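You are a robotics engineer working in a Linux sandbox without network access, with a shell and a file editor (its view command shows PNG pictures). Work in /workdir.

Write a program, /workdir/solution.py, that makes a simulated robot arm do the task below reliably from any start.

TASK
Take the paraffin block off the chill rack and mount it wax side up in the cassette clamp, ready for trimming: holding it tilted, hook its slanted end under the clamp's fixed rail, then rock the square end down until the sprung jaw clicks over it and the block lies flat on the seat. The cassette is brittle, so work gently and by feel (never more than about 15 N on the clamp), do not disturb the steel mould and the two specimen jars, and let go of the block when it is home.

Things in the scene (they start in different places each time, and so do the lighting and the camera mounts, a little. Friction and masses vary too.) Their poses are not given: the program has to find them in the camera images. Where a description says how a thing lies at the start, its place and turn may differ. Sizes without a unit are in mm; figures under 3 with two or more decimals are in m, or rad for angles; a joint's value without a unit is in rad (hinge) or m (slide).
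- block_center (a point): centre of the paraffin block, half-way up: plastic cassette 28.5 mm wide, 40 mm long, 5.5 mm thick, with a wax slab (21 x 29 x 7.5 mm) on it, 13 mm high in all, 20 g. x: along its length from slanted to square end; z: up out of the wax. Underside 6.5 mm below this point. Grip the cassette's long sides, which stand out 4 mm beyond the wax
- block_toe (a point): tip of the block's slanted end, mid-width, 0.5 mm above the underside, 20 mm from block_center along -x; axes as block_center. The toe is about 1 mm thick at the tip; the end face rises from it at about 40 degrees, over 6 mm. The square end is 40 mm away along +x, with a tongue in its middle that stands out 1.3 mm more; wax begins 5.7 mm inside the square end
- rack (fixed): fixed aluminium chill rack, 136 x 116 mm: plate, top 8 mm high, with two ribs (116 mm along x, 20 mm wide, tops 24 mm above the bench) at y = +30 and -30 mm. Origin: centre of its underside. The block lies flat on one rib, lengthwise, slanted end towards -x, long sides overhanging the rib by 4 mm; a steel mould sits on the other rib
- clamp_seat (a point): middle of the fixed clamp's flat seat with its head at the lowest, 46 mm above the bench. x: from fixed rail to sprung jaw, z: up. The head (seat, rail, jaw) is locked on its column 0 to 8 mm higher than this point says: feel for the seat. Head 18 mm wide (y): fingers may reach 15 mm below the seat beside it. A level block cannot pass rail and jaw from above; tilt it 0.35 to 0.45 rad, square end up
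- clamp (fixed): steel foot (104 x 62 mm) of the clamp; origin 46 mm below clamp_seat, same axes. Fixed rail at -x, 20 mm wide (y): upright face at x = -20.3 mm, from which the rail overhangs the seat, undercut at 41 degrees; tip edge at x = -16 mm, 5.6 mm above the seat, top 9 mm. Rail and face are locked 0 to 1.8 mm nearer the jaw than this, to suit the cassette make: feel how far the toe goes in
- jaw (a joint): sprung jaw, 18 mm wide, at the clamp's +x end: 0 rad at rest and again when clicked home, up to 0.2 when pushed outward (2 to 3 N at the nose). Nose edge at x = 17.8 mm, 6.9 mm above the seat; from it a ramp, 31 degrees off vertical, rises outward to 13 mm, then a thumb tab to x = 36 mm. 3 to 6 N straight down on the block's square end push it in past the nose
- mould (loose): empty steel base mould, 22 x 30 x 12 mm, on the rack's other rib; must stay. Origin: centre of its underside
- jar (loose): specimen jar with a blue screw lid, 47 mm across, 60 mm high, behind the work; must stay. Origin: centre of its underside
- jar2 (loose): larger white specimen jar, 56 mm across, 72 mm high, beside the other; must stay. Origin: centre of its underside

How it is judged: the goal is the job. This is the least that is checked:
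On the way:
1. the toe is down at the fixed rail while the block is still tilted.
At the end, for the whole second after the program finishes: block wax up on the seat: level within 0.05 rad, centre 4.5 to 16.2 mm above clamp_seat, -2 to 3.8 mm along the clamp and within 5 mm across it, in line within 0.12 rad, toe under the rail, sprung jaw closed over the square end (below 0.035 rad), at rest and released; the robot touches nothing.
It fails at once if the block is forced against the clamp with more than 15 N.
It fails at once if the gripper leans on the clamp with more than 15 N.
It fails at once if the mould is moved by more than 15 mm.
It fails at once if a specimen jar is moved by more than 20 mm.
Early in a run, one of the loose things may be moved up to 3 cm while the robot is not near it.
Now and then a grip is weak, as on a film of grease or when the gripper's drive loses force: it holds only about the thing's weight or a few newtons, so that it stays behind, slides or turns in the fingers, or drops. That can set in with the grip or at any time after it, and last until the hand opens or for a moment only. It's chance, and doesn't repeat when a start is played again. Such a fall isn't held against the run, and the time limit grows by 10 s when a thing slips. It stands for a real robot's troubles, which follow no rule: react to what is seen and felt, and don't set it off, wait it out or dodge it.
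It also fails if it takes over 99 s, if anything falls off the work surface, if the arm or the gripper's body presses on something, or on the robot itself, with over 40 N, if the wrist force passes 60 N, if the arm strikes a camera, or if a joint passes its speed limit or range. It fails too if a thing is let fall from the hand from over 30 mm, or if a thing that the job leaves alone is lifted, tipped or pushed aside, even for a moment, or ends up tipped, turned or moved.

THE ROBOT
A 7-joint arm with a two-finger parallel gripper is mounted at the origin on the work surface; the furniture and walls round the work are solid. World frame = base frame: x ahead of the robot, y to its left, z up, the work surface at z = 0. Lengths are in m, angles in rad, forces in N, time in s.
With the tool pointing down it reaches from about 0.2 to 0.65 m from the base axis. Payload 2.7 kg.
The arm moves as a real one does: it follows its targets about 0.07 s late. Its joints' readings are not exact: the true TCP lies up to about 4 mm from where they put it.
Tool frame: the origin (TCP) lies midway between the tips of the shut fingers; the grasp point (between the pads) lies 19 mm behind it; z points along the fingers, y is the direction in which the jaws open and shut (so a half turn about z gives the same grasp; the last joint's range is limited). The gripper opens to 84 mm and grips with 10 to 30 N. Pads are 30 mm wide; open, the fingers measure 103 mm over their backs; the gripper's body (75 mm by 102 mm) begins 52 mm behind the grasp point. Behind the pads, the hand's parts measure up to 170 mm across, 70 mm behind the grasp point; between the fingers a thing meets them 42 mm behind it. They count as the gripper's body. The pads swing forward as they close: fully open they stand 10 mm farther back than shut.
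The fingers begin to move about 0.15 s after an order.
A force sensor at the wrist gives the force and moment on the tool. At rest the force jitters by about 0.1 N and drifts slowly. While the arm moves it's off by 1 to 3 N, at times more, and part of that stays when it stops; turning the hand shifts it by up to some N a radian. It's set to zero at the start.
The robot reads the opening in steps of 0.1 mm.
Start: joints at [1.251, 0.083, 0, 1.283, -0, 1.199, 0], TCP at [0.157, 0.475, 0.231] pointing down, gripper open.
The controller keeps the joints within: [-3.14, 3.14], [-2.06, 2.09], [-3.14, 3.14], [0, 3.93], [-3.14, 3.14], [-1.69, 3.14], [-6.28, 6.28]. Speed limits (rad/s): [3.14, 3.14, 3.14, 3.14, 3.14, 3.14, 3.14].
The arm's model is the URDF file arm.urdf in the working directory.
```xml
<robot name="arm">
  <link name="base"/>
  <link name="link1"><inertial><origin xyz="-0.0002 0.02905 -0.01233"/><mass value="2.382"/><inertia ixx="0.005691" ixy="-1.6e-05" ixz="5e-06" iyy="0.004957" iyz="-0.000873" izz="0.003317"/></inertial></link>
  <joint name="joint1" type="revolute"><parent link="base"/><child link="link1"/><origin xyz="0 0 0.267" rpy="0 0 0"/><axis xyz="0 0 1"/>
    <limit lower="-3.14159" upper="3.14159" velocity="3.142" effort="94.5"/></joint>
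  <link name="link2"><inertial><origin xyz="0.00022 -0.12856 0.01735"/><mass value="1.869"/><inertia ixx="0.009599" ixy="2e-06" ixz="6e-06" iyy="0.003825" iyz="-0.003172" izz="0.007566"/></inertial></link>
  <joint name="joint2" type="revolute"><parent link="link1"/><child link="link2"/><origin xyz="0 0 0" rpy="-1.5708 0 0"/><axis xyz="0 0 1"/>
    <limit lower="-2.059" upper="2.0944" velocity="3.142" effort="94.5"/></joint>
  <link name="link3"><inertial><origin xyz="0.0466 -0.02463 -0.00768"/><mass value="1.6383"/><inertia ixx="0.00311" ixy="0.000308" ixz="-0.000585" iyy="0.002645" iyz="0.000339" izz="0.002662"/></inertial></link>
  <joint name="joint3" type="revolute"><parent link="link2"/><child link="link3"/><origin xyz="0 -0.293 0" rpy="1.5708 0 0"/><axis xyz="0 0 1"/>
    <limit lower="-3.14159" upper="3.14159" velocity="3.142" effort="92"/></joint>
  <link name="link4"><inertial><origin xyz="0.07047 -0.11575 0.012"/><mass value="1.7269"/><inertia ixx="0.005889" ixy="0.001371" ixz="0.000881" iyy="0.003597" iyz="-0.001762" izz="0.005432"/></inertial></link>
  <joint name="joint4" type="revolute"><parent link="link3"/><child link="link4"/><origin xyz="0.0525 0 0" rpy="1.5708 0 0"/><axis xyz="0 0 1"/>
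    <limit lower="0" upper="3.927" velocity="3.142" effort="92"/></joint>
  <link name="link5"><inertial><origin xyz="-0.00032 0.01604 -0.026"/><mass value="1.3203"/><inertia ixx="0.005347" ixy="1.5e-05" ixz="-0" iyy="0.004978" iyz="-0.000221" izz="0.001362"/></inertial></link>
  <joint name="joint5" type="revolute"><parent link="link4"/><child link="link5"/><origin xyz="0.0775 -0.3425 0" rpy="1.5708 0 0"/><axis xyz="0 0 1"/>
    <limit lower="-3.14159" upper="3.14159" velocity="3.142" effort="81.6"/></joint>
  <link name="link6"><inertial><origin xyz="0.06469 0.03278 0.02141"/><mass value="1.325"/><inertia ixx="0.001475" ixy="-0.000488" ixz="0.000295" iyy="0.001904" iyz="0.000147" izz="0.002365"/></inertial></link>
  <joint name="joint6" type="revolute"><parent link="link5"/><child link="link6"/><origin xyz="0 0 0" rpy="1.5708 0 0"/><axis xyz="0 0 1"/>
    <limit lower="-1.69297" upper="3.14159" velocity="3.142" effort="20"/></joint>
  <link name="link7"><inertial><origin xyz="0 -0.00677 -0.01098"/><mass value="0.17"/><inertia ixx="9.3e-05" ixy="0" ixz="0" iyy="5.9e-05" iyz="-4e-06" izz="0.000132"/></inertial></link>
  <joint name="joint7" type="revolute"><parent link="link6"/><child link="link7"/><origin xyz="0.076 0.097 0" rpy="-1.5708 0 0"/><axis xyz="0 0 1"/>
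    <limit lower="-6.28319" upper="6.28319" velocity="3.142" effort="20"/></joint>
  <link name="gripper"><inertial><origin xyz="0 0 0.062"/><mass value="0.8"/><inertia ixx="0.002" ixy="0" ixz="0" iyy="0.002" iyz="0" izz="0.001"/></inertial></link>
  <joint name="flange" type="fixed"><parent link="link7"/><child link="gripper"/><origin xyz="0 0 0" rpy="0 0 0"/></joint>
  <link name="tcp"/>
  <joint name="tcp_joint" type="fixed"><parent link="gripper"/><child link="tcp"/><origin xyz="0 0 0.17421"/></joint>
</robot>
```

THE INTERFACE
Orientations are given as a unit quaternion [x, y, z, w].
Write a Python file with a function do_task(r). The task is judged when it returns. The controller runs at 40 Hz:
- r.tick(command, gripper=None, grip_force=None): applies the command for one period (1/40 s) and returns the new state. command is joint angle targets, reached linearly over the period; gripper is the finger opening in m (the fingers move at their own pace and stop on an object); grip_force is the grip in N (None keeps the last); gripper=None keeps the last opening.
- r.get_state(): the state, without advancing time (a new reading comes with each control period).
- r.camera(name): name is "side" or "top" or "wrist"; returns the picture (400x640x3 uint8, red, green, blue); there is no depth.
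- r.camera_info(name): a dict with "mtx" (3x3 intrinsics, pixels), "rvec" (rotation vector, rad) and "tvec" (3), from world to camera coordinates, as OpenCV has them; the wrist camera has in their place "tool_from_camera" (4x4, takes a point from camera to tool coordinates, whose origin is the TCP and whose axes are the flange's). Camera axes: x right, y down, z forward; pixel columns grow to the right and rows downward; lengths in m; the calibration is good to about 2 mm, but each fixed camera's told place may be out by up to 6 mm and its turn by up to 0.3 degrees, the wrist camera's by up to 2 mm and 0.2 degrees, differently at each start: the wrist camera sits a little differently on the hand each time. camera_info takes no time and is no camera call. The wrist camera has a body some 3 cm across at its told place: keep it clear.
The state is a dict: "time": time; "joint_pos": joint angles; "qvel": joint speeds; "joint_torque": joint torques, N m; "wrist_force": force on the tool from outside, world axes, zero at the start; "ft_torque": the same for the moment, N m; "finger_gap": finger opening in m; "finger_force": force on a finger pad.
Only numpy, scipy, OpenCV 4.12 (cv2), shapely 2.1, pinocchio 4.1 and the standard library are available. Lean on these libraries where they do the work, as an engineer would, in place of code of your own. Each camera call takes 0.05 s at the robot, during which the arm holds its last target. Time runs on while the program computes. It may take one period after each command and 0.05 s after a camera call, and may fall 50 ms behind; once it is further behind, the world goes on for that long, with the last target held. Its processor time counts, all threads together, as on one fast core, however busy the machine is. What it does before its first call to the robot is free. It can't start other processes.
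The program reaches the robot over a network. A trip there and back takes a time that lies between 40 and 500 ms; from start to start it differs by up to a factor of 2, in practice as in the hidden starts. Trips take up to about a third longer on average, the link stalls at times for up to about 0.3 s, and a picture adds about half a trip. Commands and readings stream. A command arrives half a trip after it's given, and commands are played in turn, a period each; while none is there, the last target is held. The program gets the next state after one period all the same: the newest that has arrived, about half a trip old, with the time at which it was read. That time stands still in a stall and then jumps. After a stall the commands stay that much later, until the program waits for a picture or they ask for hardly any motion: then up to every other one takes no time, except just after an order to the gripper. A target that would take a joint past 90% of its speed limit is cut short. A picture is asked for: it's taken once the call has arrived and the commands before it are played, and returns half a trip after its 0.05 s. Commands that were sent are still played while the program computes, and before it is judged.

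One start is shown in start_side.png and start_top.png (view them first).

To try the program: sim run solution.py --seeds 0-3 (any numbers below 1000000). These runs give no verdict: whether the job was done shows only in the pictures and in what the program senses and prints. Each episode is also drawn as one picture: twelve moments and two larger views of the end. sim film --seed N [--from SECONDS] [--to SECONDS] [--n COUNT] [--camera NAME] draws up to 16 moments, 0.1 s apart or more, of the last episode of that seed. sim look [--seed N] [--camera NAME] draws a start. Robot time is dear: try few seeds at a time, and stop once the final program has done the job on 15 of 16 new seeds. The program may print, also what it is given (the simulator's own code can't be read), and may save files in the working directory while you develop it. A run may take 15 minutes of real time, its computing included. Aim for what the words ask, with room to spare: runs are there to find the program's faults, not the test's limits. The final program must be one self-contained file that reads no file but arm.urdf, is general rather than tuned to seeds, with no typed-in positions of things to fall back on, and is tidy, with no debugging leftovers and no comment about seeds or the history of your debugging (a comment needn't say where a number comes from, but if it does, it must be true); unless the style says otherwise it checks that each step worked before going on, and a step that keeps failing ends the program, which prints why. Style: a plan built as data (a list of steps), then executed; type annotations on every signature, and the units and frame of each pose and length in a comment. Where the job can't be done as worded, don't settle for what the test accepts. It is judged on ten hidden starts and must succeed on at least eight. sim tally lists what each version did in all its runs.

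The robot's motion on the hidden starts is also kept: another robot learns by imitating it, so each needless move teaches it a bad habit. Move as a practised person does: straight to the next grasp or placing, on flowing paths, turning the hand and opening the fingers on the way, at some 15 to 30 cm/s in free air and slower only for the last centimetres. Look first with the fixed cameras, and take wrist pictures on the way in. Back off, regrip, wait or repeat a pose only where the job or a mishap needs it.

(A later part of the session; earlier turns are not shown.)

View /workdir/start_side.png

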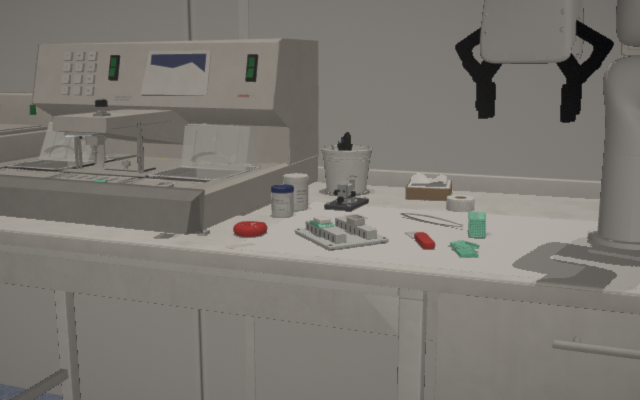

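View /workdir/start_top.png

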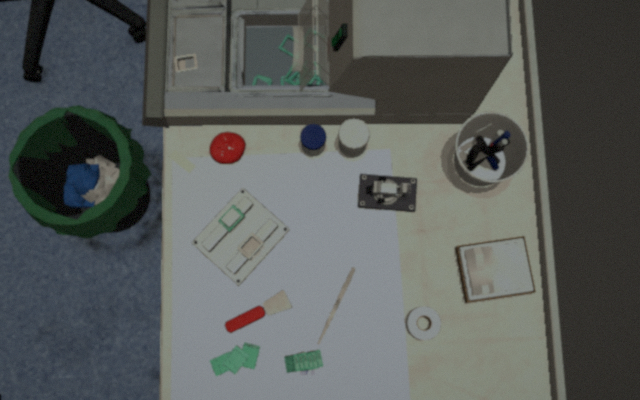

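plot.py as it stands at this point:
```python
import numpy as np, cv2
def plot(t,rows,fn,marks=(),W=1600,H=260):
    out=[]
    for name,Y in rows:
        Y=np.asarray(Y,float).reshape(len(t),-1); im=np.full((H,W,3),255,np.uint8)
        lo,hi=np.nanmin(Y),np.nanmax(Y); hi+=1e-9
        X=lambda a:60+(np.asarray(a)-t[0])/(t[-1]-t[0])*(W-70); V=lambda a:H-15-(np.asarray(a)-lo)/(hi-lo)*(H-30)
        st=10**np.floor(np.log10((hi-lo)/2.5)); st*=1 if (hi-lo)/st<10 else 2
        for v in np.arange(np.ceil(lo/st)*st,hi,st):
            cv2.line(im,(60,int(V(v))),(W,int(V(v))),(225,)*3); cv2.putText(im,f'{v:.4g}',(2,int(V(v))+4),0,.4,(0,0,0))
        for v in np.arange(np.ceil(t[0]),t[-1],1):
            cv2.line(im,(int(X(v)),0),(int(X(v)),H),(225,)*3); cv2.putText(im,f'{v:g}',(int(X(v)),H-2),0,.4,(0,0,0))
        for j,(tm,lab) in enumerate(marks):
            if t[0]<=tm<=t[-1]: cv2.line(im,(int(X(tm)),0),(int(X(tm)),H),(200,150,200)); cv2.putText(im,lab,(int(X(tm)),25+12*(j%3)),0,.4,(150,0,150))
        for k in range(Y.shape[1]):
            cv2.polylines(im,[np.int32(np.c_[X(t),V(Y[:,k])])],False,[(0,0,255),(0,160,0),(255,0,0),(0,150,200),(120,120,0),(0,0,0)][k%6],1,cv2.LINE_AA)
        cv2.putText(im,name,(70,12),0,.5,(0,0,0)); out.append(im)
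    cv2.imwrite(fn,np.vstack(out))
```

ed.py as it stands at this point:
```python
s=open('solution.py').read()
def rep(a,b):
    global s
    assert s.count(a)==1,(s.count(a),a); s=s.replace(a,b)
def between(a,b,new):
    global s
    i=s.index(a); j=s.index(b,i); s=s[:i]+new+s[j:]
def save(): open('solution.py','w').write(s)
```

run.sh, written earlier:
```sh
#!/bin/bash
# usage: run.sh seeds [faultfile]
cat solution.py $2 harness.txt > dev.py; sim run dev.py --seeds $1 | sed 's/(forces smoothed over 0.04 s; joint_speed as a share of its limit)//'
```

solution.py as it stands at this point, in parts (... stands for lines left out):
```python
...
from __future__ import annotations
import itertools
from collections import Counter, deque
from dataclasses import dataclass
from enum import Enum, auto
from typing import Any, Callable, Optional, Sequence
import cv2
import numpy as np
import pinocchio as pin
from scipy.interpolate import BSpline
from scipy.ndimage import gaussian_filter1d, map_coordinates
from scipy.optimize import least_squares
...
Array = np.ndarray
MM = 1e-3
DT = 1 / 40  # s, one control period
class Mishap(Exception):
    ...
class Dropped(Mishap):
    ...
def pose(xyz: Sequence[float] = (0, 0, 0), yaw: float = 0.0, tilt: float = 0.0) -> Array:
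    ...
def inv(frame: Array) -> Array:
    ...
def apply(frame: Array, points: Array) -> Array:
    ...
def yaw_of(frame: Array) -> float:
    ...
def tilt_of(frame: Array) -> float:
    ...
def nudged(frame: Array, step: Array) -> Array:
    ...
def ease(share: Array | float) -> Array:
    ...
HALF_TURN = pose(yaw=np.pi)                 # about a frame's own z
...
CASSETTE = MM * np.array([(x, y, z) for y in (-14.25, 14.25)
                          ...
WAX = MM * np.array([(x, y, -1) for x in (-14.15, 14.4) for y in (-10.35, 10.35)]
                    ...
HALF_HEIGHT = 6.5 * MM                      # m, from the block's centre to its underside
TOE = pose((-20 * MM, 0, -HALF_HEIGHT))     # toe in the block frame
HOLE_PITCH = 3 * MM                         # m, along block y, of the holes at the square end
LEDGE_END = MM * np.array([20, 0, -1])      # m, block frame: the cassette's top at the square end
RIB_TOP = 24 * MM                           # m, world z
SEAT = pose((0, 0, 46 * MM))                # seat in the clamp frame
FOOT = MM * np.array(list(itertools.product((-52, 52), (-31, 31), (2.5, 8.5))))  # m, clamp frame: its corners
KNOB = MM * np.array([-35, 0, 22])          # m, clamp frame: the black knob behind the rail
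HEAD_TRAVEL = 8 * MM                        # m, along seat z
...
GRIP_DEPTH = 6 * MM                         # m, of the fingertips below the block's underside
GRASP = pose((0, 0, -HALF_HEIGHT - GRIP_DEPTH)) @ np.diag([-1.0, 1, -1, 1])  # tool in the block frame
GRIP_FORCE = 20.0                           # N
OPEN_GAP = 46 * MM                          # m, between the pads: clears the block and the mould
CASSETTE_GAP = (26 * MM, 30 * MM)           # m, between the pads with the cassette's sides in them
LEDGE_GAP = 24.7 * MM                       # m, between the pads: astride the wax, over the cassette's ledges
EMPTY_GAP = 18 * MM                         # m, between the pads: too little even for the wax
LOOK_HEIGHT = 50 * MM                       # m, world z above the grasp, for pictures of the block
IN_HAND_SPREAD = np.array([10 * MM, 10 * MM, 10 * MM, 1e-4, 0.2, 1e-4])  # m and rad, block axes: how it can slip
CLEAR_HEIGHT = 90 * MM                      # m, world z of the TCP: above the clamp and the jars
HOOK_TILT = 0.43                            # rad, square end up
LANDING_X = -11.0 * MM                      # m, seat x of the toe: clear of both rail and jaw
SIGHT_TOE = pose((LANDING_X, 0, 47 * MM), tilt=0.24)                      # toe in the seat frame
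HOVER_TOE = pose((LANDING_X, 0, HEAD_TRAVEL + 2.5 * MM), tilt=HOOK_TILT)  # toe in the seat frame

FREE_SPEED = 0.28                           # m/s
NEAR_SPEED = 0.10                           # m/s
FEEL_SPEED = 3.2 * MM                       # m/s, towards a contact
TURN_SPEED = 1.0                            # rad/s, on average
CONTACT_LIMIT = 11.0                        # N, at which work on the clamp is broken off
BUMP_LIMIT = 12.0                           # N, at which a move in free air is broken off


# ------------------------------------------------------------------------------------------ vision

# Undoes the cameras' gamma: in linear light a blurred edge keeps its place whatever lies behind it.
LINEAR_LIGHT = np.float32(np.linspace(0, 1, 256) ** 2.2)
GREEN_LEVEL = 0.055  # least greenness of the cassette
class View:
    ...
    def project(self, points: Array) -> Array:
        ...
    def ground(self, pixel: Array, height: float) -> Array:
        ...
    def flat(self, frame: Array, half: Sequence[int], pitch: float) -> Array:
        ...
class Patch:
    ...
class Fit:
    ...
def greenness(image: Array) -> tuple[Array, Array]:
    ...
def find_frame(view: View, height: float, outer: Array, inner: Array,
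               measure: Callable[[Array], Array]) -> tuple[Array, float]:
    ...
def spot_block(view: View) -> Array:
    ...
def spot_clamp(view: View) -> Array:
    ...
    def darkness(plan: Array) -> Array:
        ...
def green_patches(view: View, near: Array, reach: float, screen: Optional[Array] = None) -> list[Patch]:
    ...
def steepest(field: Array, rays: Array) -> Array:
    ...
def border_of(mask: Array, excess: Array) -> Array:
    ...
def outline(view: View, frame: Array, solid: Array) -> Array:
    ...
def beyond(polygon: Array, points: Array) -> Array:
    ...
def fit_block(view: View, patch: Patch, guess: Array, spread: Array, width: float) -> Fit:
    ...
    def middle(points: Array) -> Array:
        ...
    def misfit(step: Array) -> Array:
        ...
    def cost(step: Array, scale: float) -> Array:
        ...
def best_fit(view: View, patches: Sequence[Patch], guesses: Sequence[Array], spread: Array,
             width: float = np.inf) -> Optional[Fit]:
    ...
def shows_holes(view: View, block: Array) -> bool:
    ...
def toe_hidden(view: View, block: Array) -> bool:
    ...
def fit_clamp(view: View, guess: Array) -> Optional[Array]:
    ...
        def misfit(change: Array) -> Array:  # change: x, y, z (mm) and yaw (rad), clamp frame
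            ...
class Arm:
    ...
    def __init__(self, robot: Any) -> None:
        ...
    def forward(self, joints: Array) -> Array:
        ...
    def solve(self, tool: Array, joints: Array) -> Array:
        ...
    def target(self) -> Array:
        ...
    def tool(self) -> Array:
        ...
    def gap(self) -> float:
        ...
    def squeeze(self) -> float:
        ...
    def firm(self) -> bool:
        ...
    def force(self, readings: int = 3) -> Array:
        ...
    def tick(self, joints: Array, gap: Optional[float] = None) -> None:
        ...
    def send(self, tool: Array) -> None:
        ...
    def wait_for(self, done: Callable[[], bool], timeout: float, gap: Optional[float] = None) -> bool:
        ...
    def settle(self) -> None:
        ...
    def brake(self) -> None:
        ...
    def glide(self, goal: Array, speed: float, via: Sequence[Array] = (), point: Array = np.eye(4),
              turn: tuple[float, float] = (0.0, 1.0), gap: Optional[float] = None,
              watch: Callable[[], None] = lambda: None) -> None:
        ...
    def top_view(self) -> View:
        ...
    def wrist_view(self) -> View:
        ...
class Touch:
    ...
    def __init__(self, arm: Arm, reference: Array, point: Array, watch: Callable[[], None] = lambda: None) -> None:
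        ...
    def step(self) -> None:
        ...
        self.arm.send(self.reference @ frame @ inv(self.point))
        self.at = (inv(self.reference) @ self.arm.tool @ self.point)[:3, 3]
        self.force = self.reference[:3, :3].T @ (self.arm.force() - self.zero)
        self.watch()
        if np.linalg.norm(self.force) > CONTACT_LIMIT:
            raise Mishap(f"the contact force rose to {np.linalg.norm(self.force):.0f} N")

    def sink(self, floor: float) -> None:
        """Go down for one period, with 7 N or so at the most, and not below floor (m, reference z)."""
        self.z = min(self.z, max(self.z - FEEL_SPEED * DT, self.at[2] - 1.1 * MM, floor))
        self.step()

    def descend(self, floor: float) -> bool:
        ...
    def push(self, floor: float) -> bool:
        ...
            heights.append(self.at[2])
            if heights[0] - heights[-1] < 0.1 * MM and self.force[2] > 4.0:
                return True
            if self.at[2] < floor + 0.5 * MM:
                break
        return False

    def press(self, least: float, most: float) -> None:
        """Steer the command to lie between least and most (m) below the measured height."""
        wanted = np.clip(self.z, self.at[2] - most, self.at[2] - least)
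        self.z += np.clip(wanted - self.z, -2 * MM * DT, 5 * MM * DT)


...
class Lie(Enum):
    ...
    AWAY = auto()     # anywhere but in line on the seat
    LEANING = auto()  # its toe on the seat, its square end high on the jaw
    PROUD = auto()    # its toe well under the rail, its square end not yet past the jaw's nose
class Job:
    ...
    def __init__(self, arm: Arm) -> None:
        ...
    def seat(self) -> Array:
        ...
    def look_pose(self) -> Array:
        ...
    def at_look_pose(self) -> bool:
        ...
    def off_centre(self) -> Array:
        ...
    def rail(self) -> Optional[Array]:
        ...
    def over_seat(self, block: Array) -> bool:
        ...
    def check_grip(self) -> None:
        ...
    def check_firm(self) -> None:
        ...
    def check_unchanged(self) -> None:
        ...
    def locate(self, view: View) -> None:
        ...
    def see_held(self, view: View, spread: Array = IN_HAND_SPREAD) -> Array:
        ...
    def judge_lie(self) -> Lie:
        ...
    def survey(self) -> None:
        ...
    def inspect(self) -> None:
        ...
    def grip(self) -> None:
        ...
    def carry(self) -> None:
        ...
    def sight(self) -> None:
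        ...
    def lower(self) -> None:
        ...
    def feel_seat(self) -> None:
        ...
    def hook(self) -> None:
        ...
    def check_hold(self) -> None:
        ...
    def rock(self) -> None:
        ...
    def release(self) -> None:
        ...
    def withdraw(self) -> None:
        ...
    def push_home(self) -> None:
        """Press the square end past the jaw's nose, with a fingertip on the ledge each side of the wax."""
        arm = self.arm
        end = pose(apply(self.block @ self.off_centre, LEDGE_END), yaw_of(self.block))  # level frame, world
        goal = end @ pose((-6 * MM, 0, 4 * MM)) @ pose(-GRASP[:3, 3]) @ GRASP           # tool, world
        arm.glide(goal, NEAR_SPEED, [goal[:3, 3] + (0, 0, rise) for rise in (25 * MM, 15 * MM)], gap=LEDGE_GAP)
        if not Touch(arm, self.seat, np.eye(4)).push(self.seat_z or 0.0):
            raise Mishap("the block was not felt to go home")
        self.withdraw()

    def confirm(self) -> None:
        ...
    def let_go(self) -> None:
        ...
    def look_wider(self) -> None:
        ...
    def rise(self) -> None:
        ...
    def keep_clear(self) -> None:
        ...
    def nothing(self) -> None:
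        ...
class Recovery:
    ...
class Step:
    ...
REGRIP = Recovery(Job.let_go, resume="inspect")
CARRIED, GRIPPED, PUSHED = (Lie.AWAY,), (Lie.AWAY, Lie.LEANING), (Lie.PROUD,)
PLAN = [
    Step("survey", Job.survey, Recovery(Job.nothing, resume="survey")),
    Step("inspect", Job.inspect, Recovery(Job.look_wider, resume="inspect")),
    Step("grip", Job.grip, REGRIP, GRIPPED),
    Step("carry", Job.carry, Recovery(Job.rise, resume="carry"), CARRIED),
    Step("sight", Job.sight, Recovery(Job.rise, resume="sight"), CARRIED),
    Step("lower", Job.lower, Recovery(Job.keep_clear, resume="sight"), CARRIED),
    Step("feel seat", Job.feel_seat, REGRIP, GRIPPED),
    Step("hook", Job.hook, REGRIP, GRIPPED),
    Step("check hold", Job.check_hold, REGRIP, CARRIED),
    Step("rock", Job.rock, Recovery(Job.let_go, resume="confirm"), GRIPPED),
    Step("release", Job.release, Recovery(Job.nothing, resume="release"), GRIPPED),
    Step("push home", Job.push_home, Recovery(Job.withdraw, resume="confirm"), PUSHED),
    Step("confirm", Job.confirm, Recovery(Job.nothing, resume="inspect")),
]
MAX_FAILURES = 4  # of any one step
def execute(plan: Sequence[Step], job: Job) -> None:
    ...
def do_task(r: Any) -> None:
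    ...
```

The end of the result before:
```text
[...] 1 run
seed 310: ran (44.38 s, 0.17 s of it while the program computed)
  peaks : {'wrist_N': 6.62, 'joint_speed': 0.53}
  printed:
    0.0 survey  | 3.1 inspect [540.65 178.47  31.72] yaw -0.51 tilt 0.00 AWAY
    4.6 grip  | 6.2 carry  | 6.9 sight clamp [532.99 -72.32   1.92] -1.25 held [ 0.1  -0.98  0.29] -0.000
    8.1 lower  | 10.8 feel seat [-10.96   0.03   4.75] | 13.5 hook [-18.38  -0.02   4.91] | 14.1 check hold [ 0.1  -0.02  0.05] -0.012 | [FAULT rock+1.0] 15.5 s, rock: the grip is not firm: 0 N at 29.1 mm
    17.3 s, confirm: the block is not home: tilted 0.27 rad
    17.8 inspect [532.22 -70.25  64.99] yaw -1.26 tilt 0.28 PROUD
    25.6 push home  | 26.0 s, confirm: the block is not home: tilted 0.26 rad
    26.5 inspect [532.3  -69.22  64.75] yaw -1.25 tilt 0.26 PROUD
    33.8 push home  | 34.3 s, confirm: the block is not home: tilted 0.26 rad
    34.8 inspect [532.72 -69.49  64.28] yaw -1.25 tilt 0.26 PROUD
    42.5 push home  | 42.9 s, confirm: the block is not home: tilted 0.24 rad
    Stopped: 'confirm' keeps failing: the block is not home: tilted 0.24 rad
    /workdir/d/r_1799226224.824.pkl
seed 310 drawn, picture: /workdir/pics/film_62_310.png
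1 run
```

```bash
cd /workdir && cat > tr3.py <<'E'
from solution import *
from plot import plot
import pickle,glob,sys
D=pickle.load(open(sorted(glob.glob('d/r_*'))[int(sys.argv[1])],'rb')); M=pin.buildModelFromUrdf('arm.urdf'); Dd=M.createData(); F=M.getFrameId('tcp')
def fk(q): pin.framesForwardKinematics(M,Dd,np.asarray(q)); return Dd.oMf[F].homogeneous.copy()
mk=D['marks']; i0=[i for i,s in mk if s=='push home'][0]; L=D['log'][i0:]; t=np.arange(len(L))/40; S=D['seat']; R=S[:3,:3]
a=np.array([(inv(S)@fk(q))[:3,3] for q,s in L])*1e3; b=np.array([(inv(S)@fk(s['joint_pos']))[:3,3] for q,s in L])*1e3
f0=np.mean([s['wrist_force'] for q,s in L[0:4]],0)
plot(t,[('F',[R.T@(s['wrist_force']-f0) for q,s in L]),('x',np.clip(np.c_[a[:,0],b[:,0]],8,20)),('y',np.clip(np.c_[a[:,1],b[:,1]],-3,3)),('z',np.clip(np.c_[a[:,2],b[:,2]],0,28)),('ff/gap',[(s['finger_force'],1e3*s['finger_gap']) for q,s in L])],sys.argv[2],[((i-i0)/40,s) for i,s in mk],H=200)
E
python3 tr3.py -1 m.png; python3 tr3.py -2 m1.png; sim film --seed 310 --from 19 --to 25.5 --n 8 --camera wrist
```

View /workdir/m.png

View /workdir/m1.png

```text
picture: /workdir/pics/part_3_310.png
```

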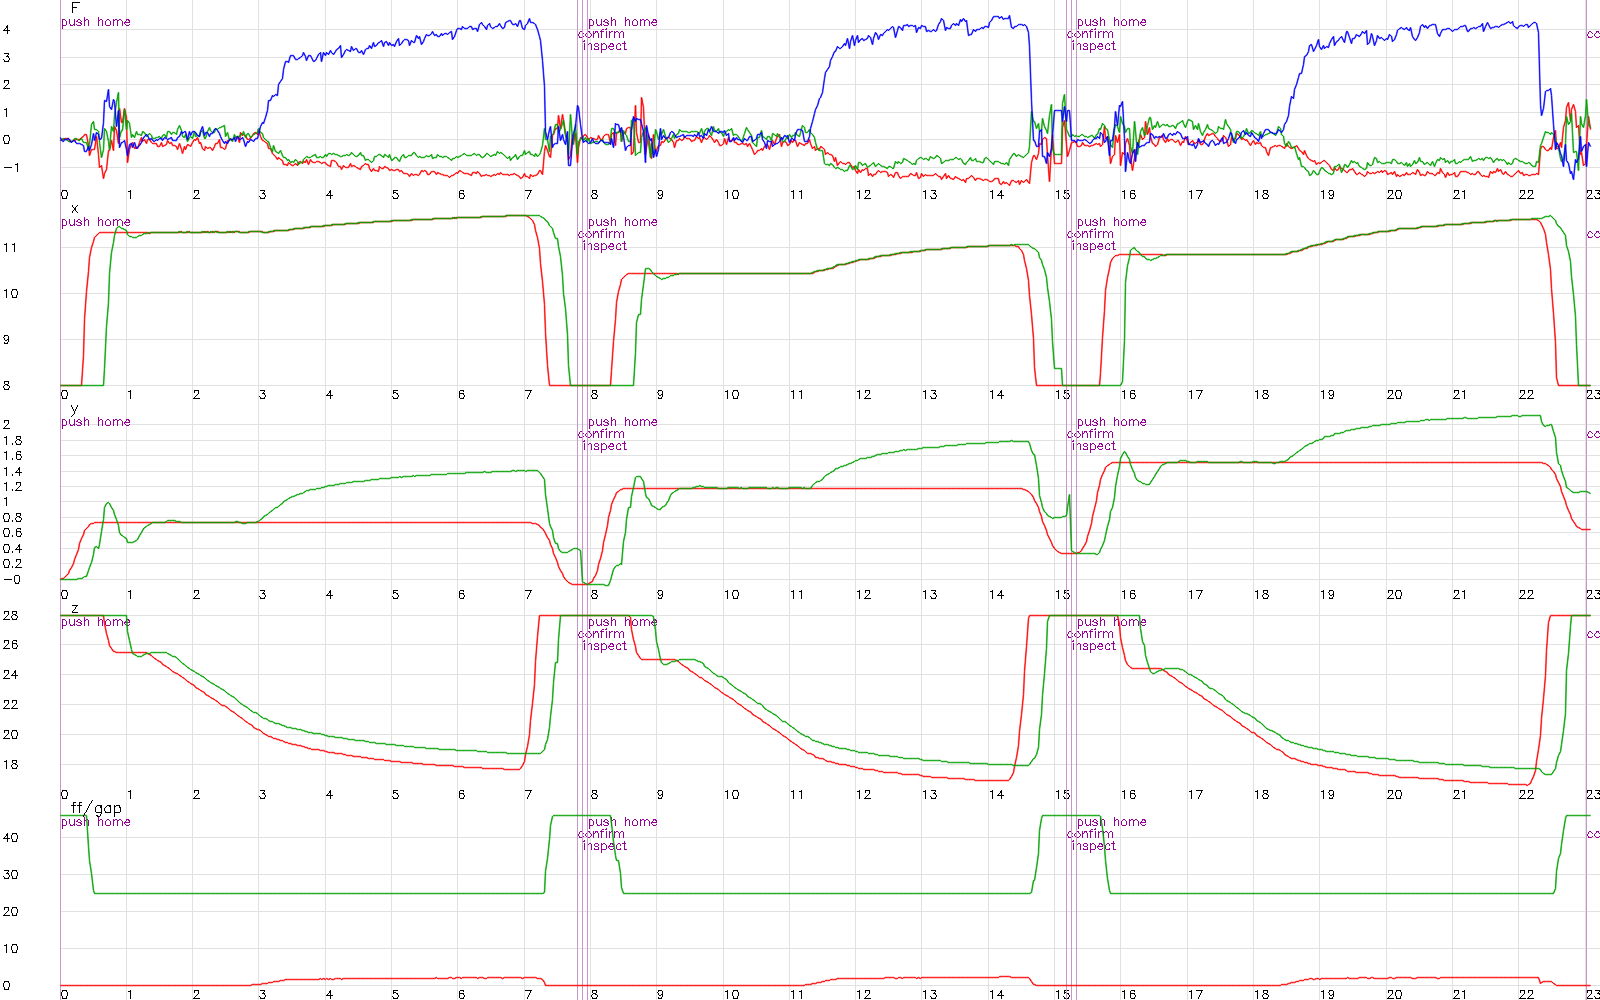

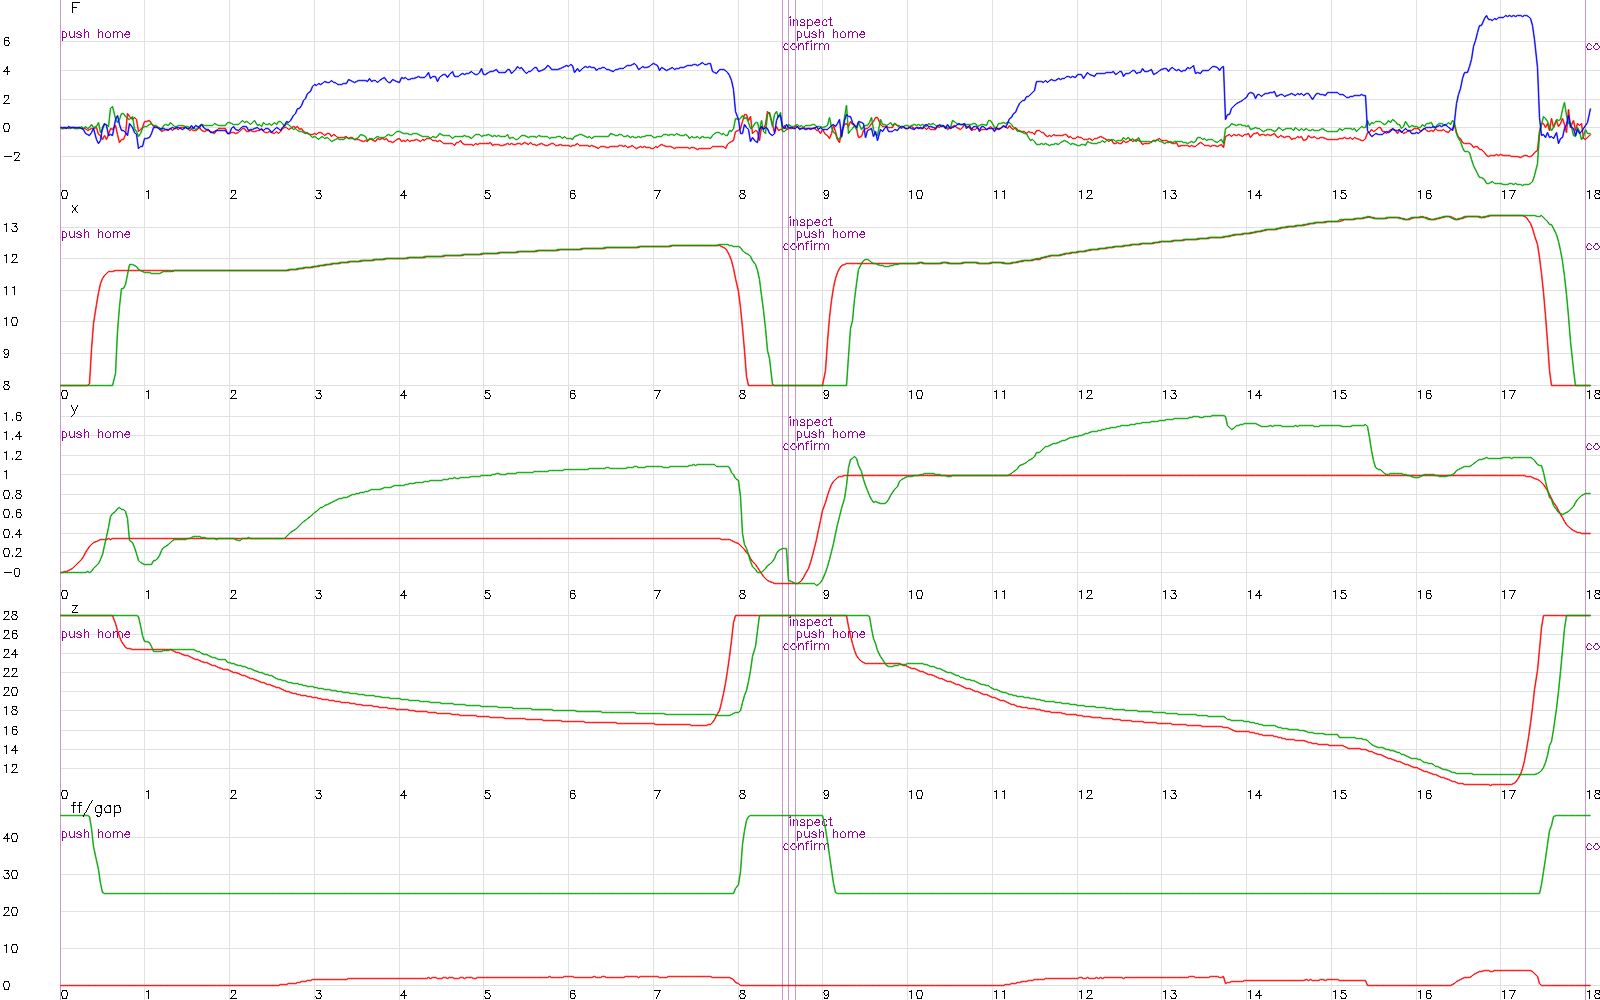

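```bash
cd /workdir && python3 - <<'E'
from ed import *
between("    def sink(self","    def press(self",'''    def descend(self, floor: float, force: float = 2.1) -> bool:
        """Go down until force (N) is felt; False if floor (m, reference z) is reached first."""
        lead = 0.0  # m, reference z
        for _ in range(int(14 / DT)):
            lead = lead + 0.4 * MM * DT if self.force[2] > 3.0 else 1.1 * MM  # grows against a spring
            self.z = min(self.z, max(self.z - FEEL_SPEED * DT, self.at[2] - lead, floor))
            if self.force[2] > 2.0:  # goes along with what yields sideways
                self.x += np.clip(self.at[0] - self.x, -MM * DT, MM * DT)
            self.step()
            if self.force[2] > force:
                return True
            if self.at[2] < floor + 0.5 * MM:
                break
        return False

''')
rep("if not Touch(arm, self.seat, np.eye(4)).push(self.seat_z or 0.0):","if not Touch(arm, self.seat, np.eye(4)).descend(0.0, PUSH_FORCE):")
rep("CONTACT_LIMIT = 11.0 ","PUSH_FORCE = 6.8                            # N, down on the square end: more than the jaw can resist\nCONTACT_LIMIT = 11.0 ")
save()
E
python3 tr.py -2
```

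View /workdir/m.png

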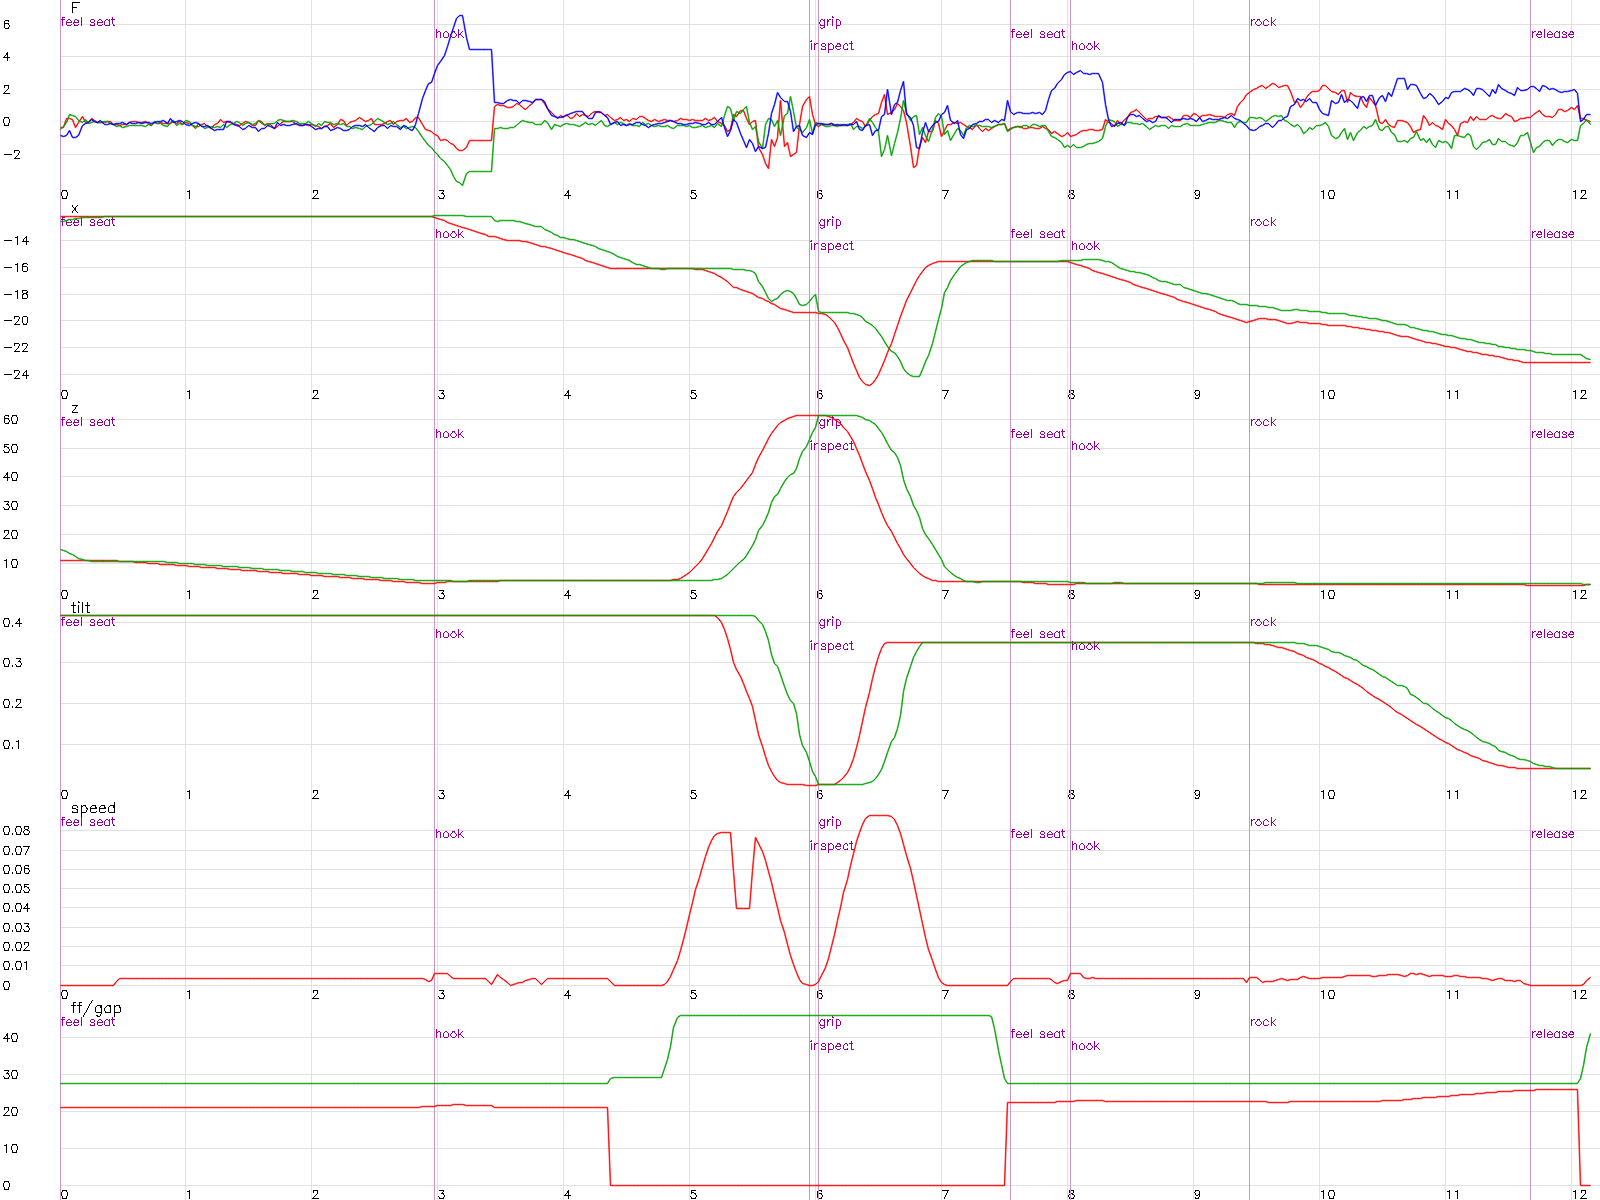

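```bash
cd /workdir && (cat fault.txt; echo "FAULT=make_fault('rock',1.0,0.0292)") > f.txt; ./run.sh 310 f.txt; python3 tr3.py -1 m.png; (cat fault.txt; echo "FAULT=make_fault('hook',1.0,0.0292)") > f.txt; ./run.sh 311 f.txt
```

View /workdir/m.png

```text
seed 310: ran (30.3 s, 0.15 s of it while the program computed)
  peaks : {'wrist_N': 9.08, 'joint_speed': 0.53}
  printed:
    0.0 survey  | 3.1 inspect [540.59 178.53  31.81] yaw -0.51 tilt 0.00 AWAY
    4.6 grip  | 6.2 carry  | 6.9 sight clamp [532.99 -72.3    1.96] -1.25 held [ 0.02 -0.98  0.23] -0.000
    8.1 lower  | 10.8 feel seat [-10.96   0.03   4.72] | 13.6 hook [-18.48  -0.03   4.87] | 14.1 check hold [ 0.04 -0.01  0.02] -0.012 | [FAULT rock+1.0] 15.5 s, rock: the grip is not firm: 0 N at 28.6 mm
    17.3 s, confirm: the block is not home: tilted 0.27 rad
    17.8 inspect [532.27 -70.33  64.87] yaw -1.26 tilt 0.27 PROUD
    28.4 push home  | 28.8 confirm [-0.64 -0.06  1.67] tilt -0.035 yaw -0.003
    The block is mounted.
    /workdir/d/r_1799226363.032.pkl
seed 310 drawn, picture: /workdir/pics/film_63_310.png
1 run
seed 311: ran (58.11 s, 0.54 s of it while the program computed)
  peaks : {'wrist_N': 11.96, 'joint_speed': 0.65}
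  printed:
    0.0 survey  | 2.9 inspect [484.51 158.76  31.29] yaw -0.64 tilt 0.00 AWAY
    4.4 grip  | 6.0 carry  | 6.3 sight clamp [ 482.05 -109.92    0.5 ] -1.40 held [ 0.88 -0.59 -0.82] -0.000
    7.6 lower  | 10.5 feel seat [-10.95   0.06   3.68] | [FAULT hook+1.0] 11.9 s, hook: the grip is not firm: 9 N at 28.2 mm
    17.9 s, inspect: the wrist camera does not show the block lying wax up
    19.4 inspect [ 482.7  -110.08   63.5 ] yaw 1.75 tilt -0.18 AWAY
    21.3 grip  | 25.5 carry  | 25.9 sight clamp [ 482.05 -109.92    0.5 ] -1.40 held [-0.66 -0.66 -0.95] -0.162
    27.1 lower  | 29.9 feel seat [-10.96   0.03   3.91] | 31.0 hook [-13.07  -0.06   4.06] | 31.4 s, check hold: the block moved in the fingers: 1.8 mm, -0.14 rad
    37.5 inspect [ 482.72 -111.84   62.53] yaw 1.74 tilt -0.37 AWAY
    39.4 grip  | 40.2 s, carry: the hand bumped into something
    45.3 carry  | 45.7 sight clamp [ 482.05 -109.92    0.5 ] -1.40 held [-0.56 -0.54  0.08] -0.009
    46.9 lower  | 49.7 feel seat [-10.95   0.05   3.76] | 52.0 hook [-16.94   0.01   3.95] | 52.5 check hold [-0.29 -0.04  0.36] -0.016 | 55.0 rock [-19.45   0.19   3.67]
    56.3 release  | 56.7 confirm [ 0.86 -0.34 -0.2 ] tilt -0.022 yaw -0.004
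    The block is mounted.
    /workdir/d/r_1799226507.049.pkl
seed 311 drawn, picture: /workdir/pics/film_64_311.png
1 run
```

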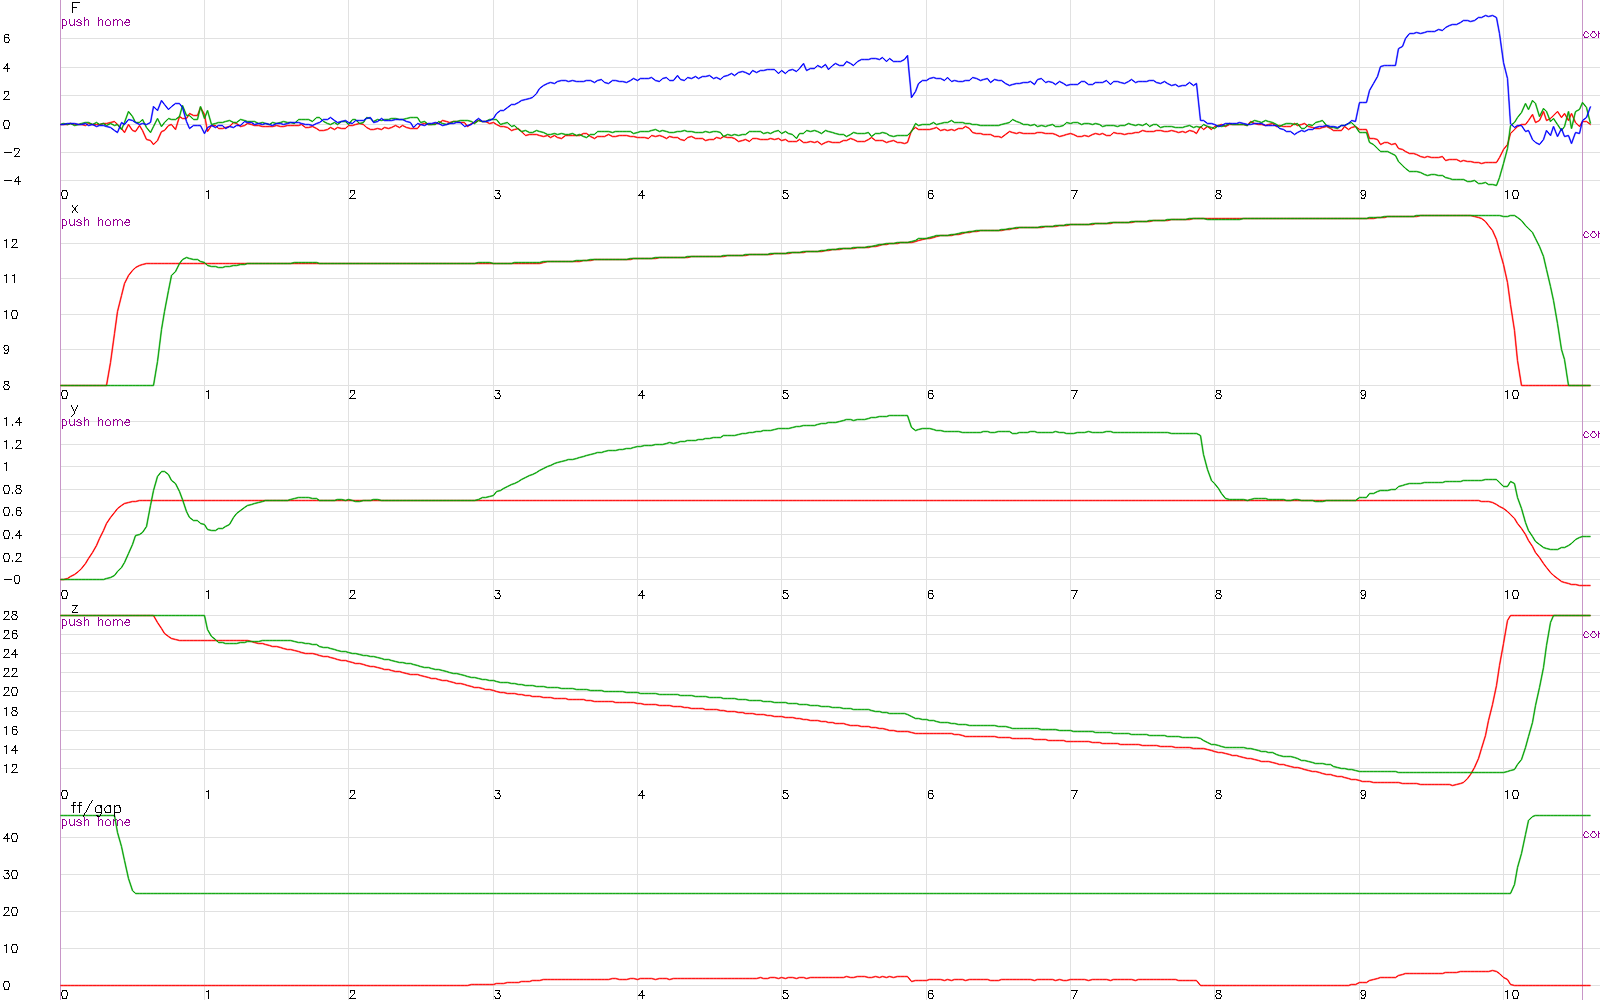

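```bash
cd /workdir && cat > v22.py <<'E'
import solution as S, pickle, glob, types, numpy as np, cv2
from solution import *
items=[]
class Got(Exception): pass
o=S.best_fit
def add(tag,V,st):
    j=Job(types.SimpleNamespace(target=V['tool'],tool=V['tool'],gap=.046)); j.__dict__.update(st); v=View(V['image'],V['matrix']); L=[]
    def bf(*a,**k): r=o(*a,**k); L.append(r); return r
    S.best_fit=bf
    try: j.locate(v)
    except Mishap: return
    b=L[0].block; b=b@HALF_TURN if b[:3,0]@V['tool'][:3,0]>0 else b
    items.append(dict(tag=tag,image=v.image,matrix=v.matrix,block=b,hooked=j.hooked,over=j.over_seat(b)))
for e in pickle.load(open('bench.pkl','rb')):
    if e['V']['step'] in('inspect','confirm') and e['n'] not in(21,33): add((e['n'],e['k']),e['V'],e['st'])
for n,f in enumerate(sorted(glob.glob('d/r_*'))[-7:]):
    D=pickle.load(open(f,'rb'))
    for k,V in enumerate(D['views']):
        if V['step']=='inspect': add((100+n,k),V,dict(block=V['block'],clamp=V['clamp'],seat_z=V['seat_z'],racked=V['racked'],clamp_sighted=k>2))
D=pickle.load(open(glob.glob('d/p2_*')[0],'rb')); b=D['b']; w=D['w'][0]
add(('rev',0),dict(image=w[1],matrix=w[2]['mtx']@inv(w[3]@w[2]['tool_from_camera'])[:3],tool=w[3]),dict(block=pose((b[1],b[2],.0305),b[3])))
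pickle.dump(items,open('holes.pkl','wb'))
E
python3 v22.py; cat > v23.py <<'E'
from solution import *
import pickle
I=[i for i in pickle.load(open('holes.pkl','rb')) if not i['hooked']]; R=[]
for it in I:
    view=View(it['image'],it['matrix']); block=it['block']; excess=greenness(view.image)[0]
    across = np.arange(0, 12.1, 0.25) * MM; window = np.hanning(len(across)) / np.hanning(len(across)).sum(); best=(0,0,0)
    for along in np.arange(-20, -15.9, 0.5) * MM:
        points = np.array([[(along, side * y, -MM) for y in across] for side in (-1, 1)]); pixels = view.project(apply(block, points))
        rows = map_coordinates(excess, (pixels[..., 1], pixels[..., 0]), order=1); mean = rows @ window
        ripple = 2 * np.abs((rows - mean[:, None]) * np.exp(2j * np.pi * across / HOLE_PITCH) @ window)
        if mean.min()>GREEN_LEVEL: best=max(best,((ripple/mean).min(),along*1e3,mean.min()))
    R.append((best,it))
R.sort(key=lambda r:-r[0][0]); out=[]
for best,it in R[:36]:
    view=View(it['image'],it['matrix']); im=view.flat(it['block']@pose((-.017,0,-MM),-np.pi/2),(100,50),.16*MM)[::-1,:,::-1].copy()
    im=cv2.resize(im,None,fx=1.5,fy=1.5); cv2.putText(im,f"{it['tag']} {best[0]:.3f} {best[1]:.1f} {'S' if it['over'] else ''}",(3,14),0,.5,(0,0,255)); out.append(im)
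cv2.imwrite('m.png',np.vstack([np.hstack(out[i:i+6]) for i in range(0,36,6)])); print(len(R))
E
python3 v23.py
```

View /workdir/m.png

```text
68
```

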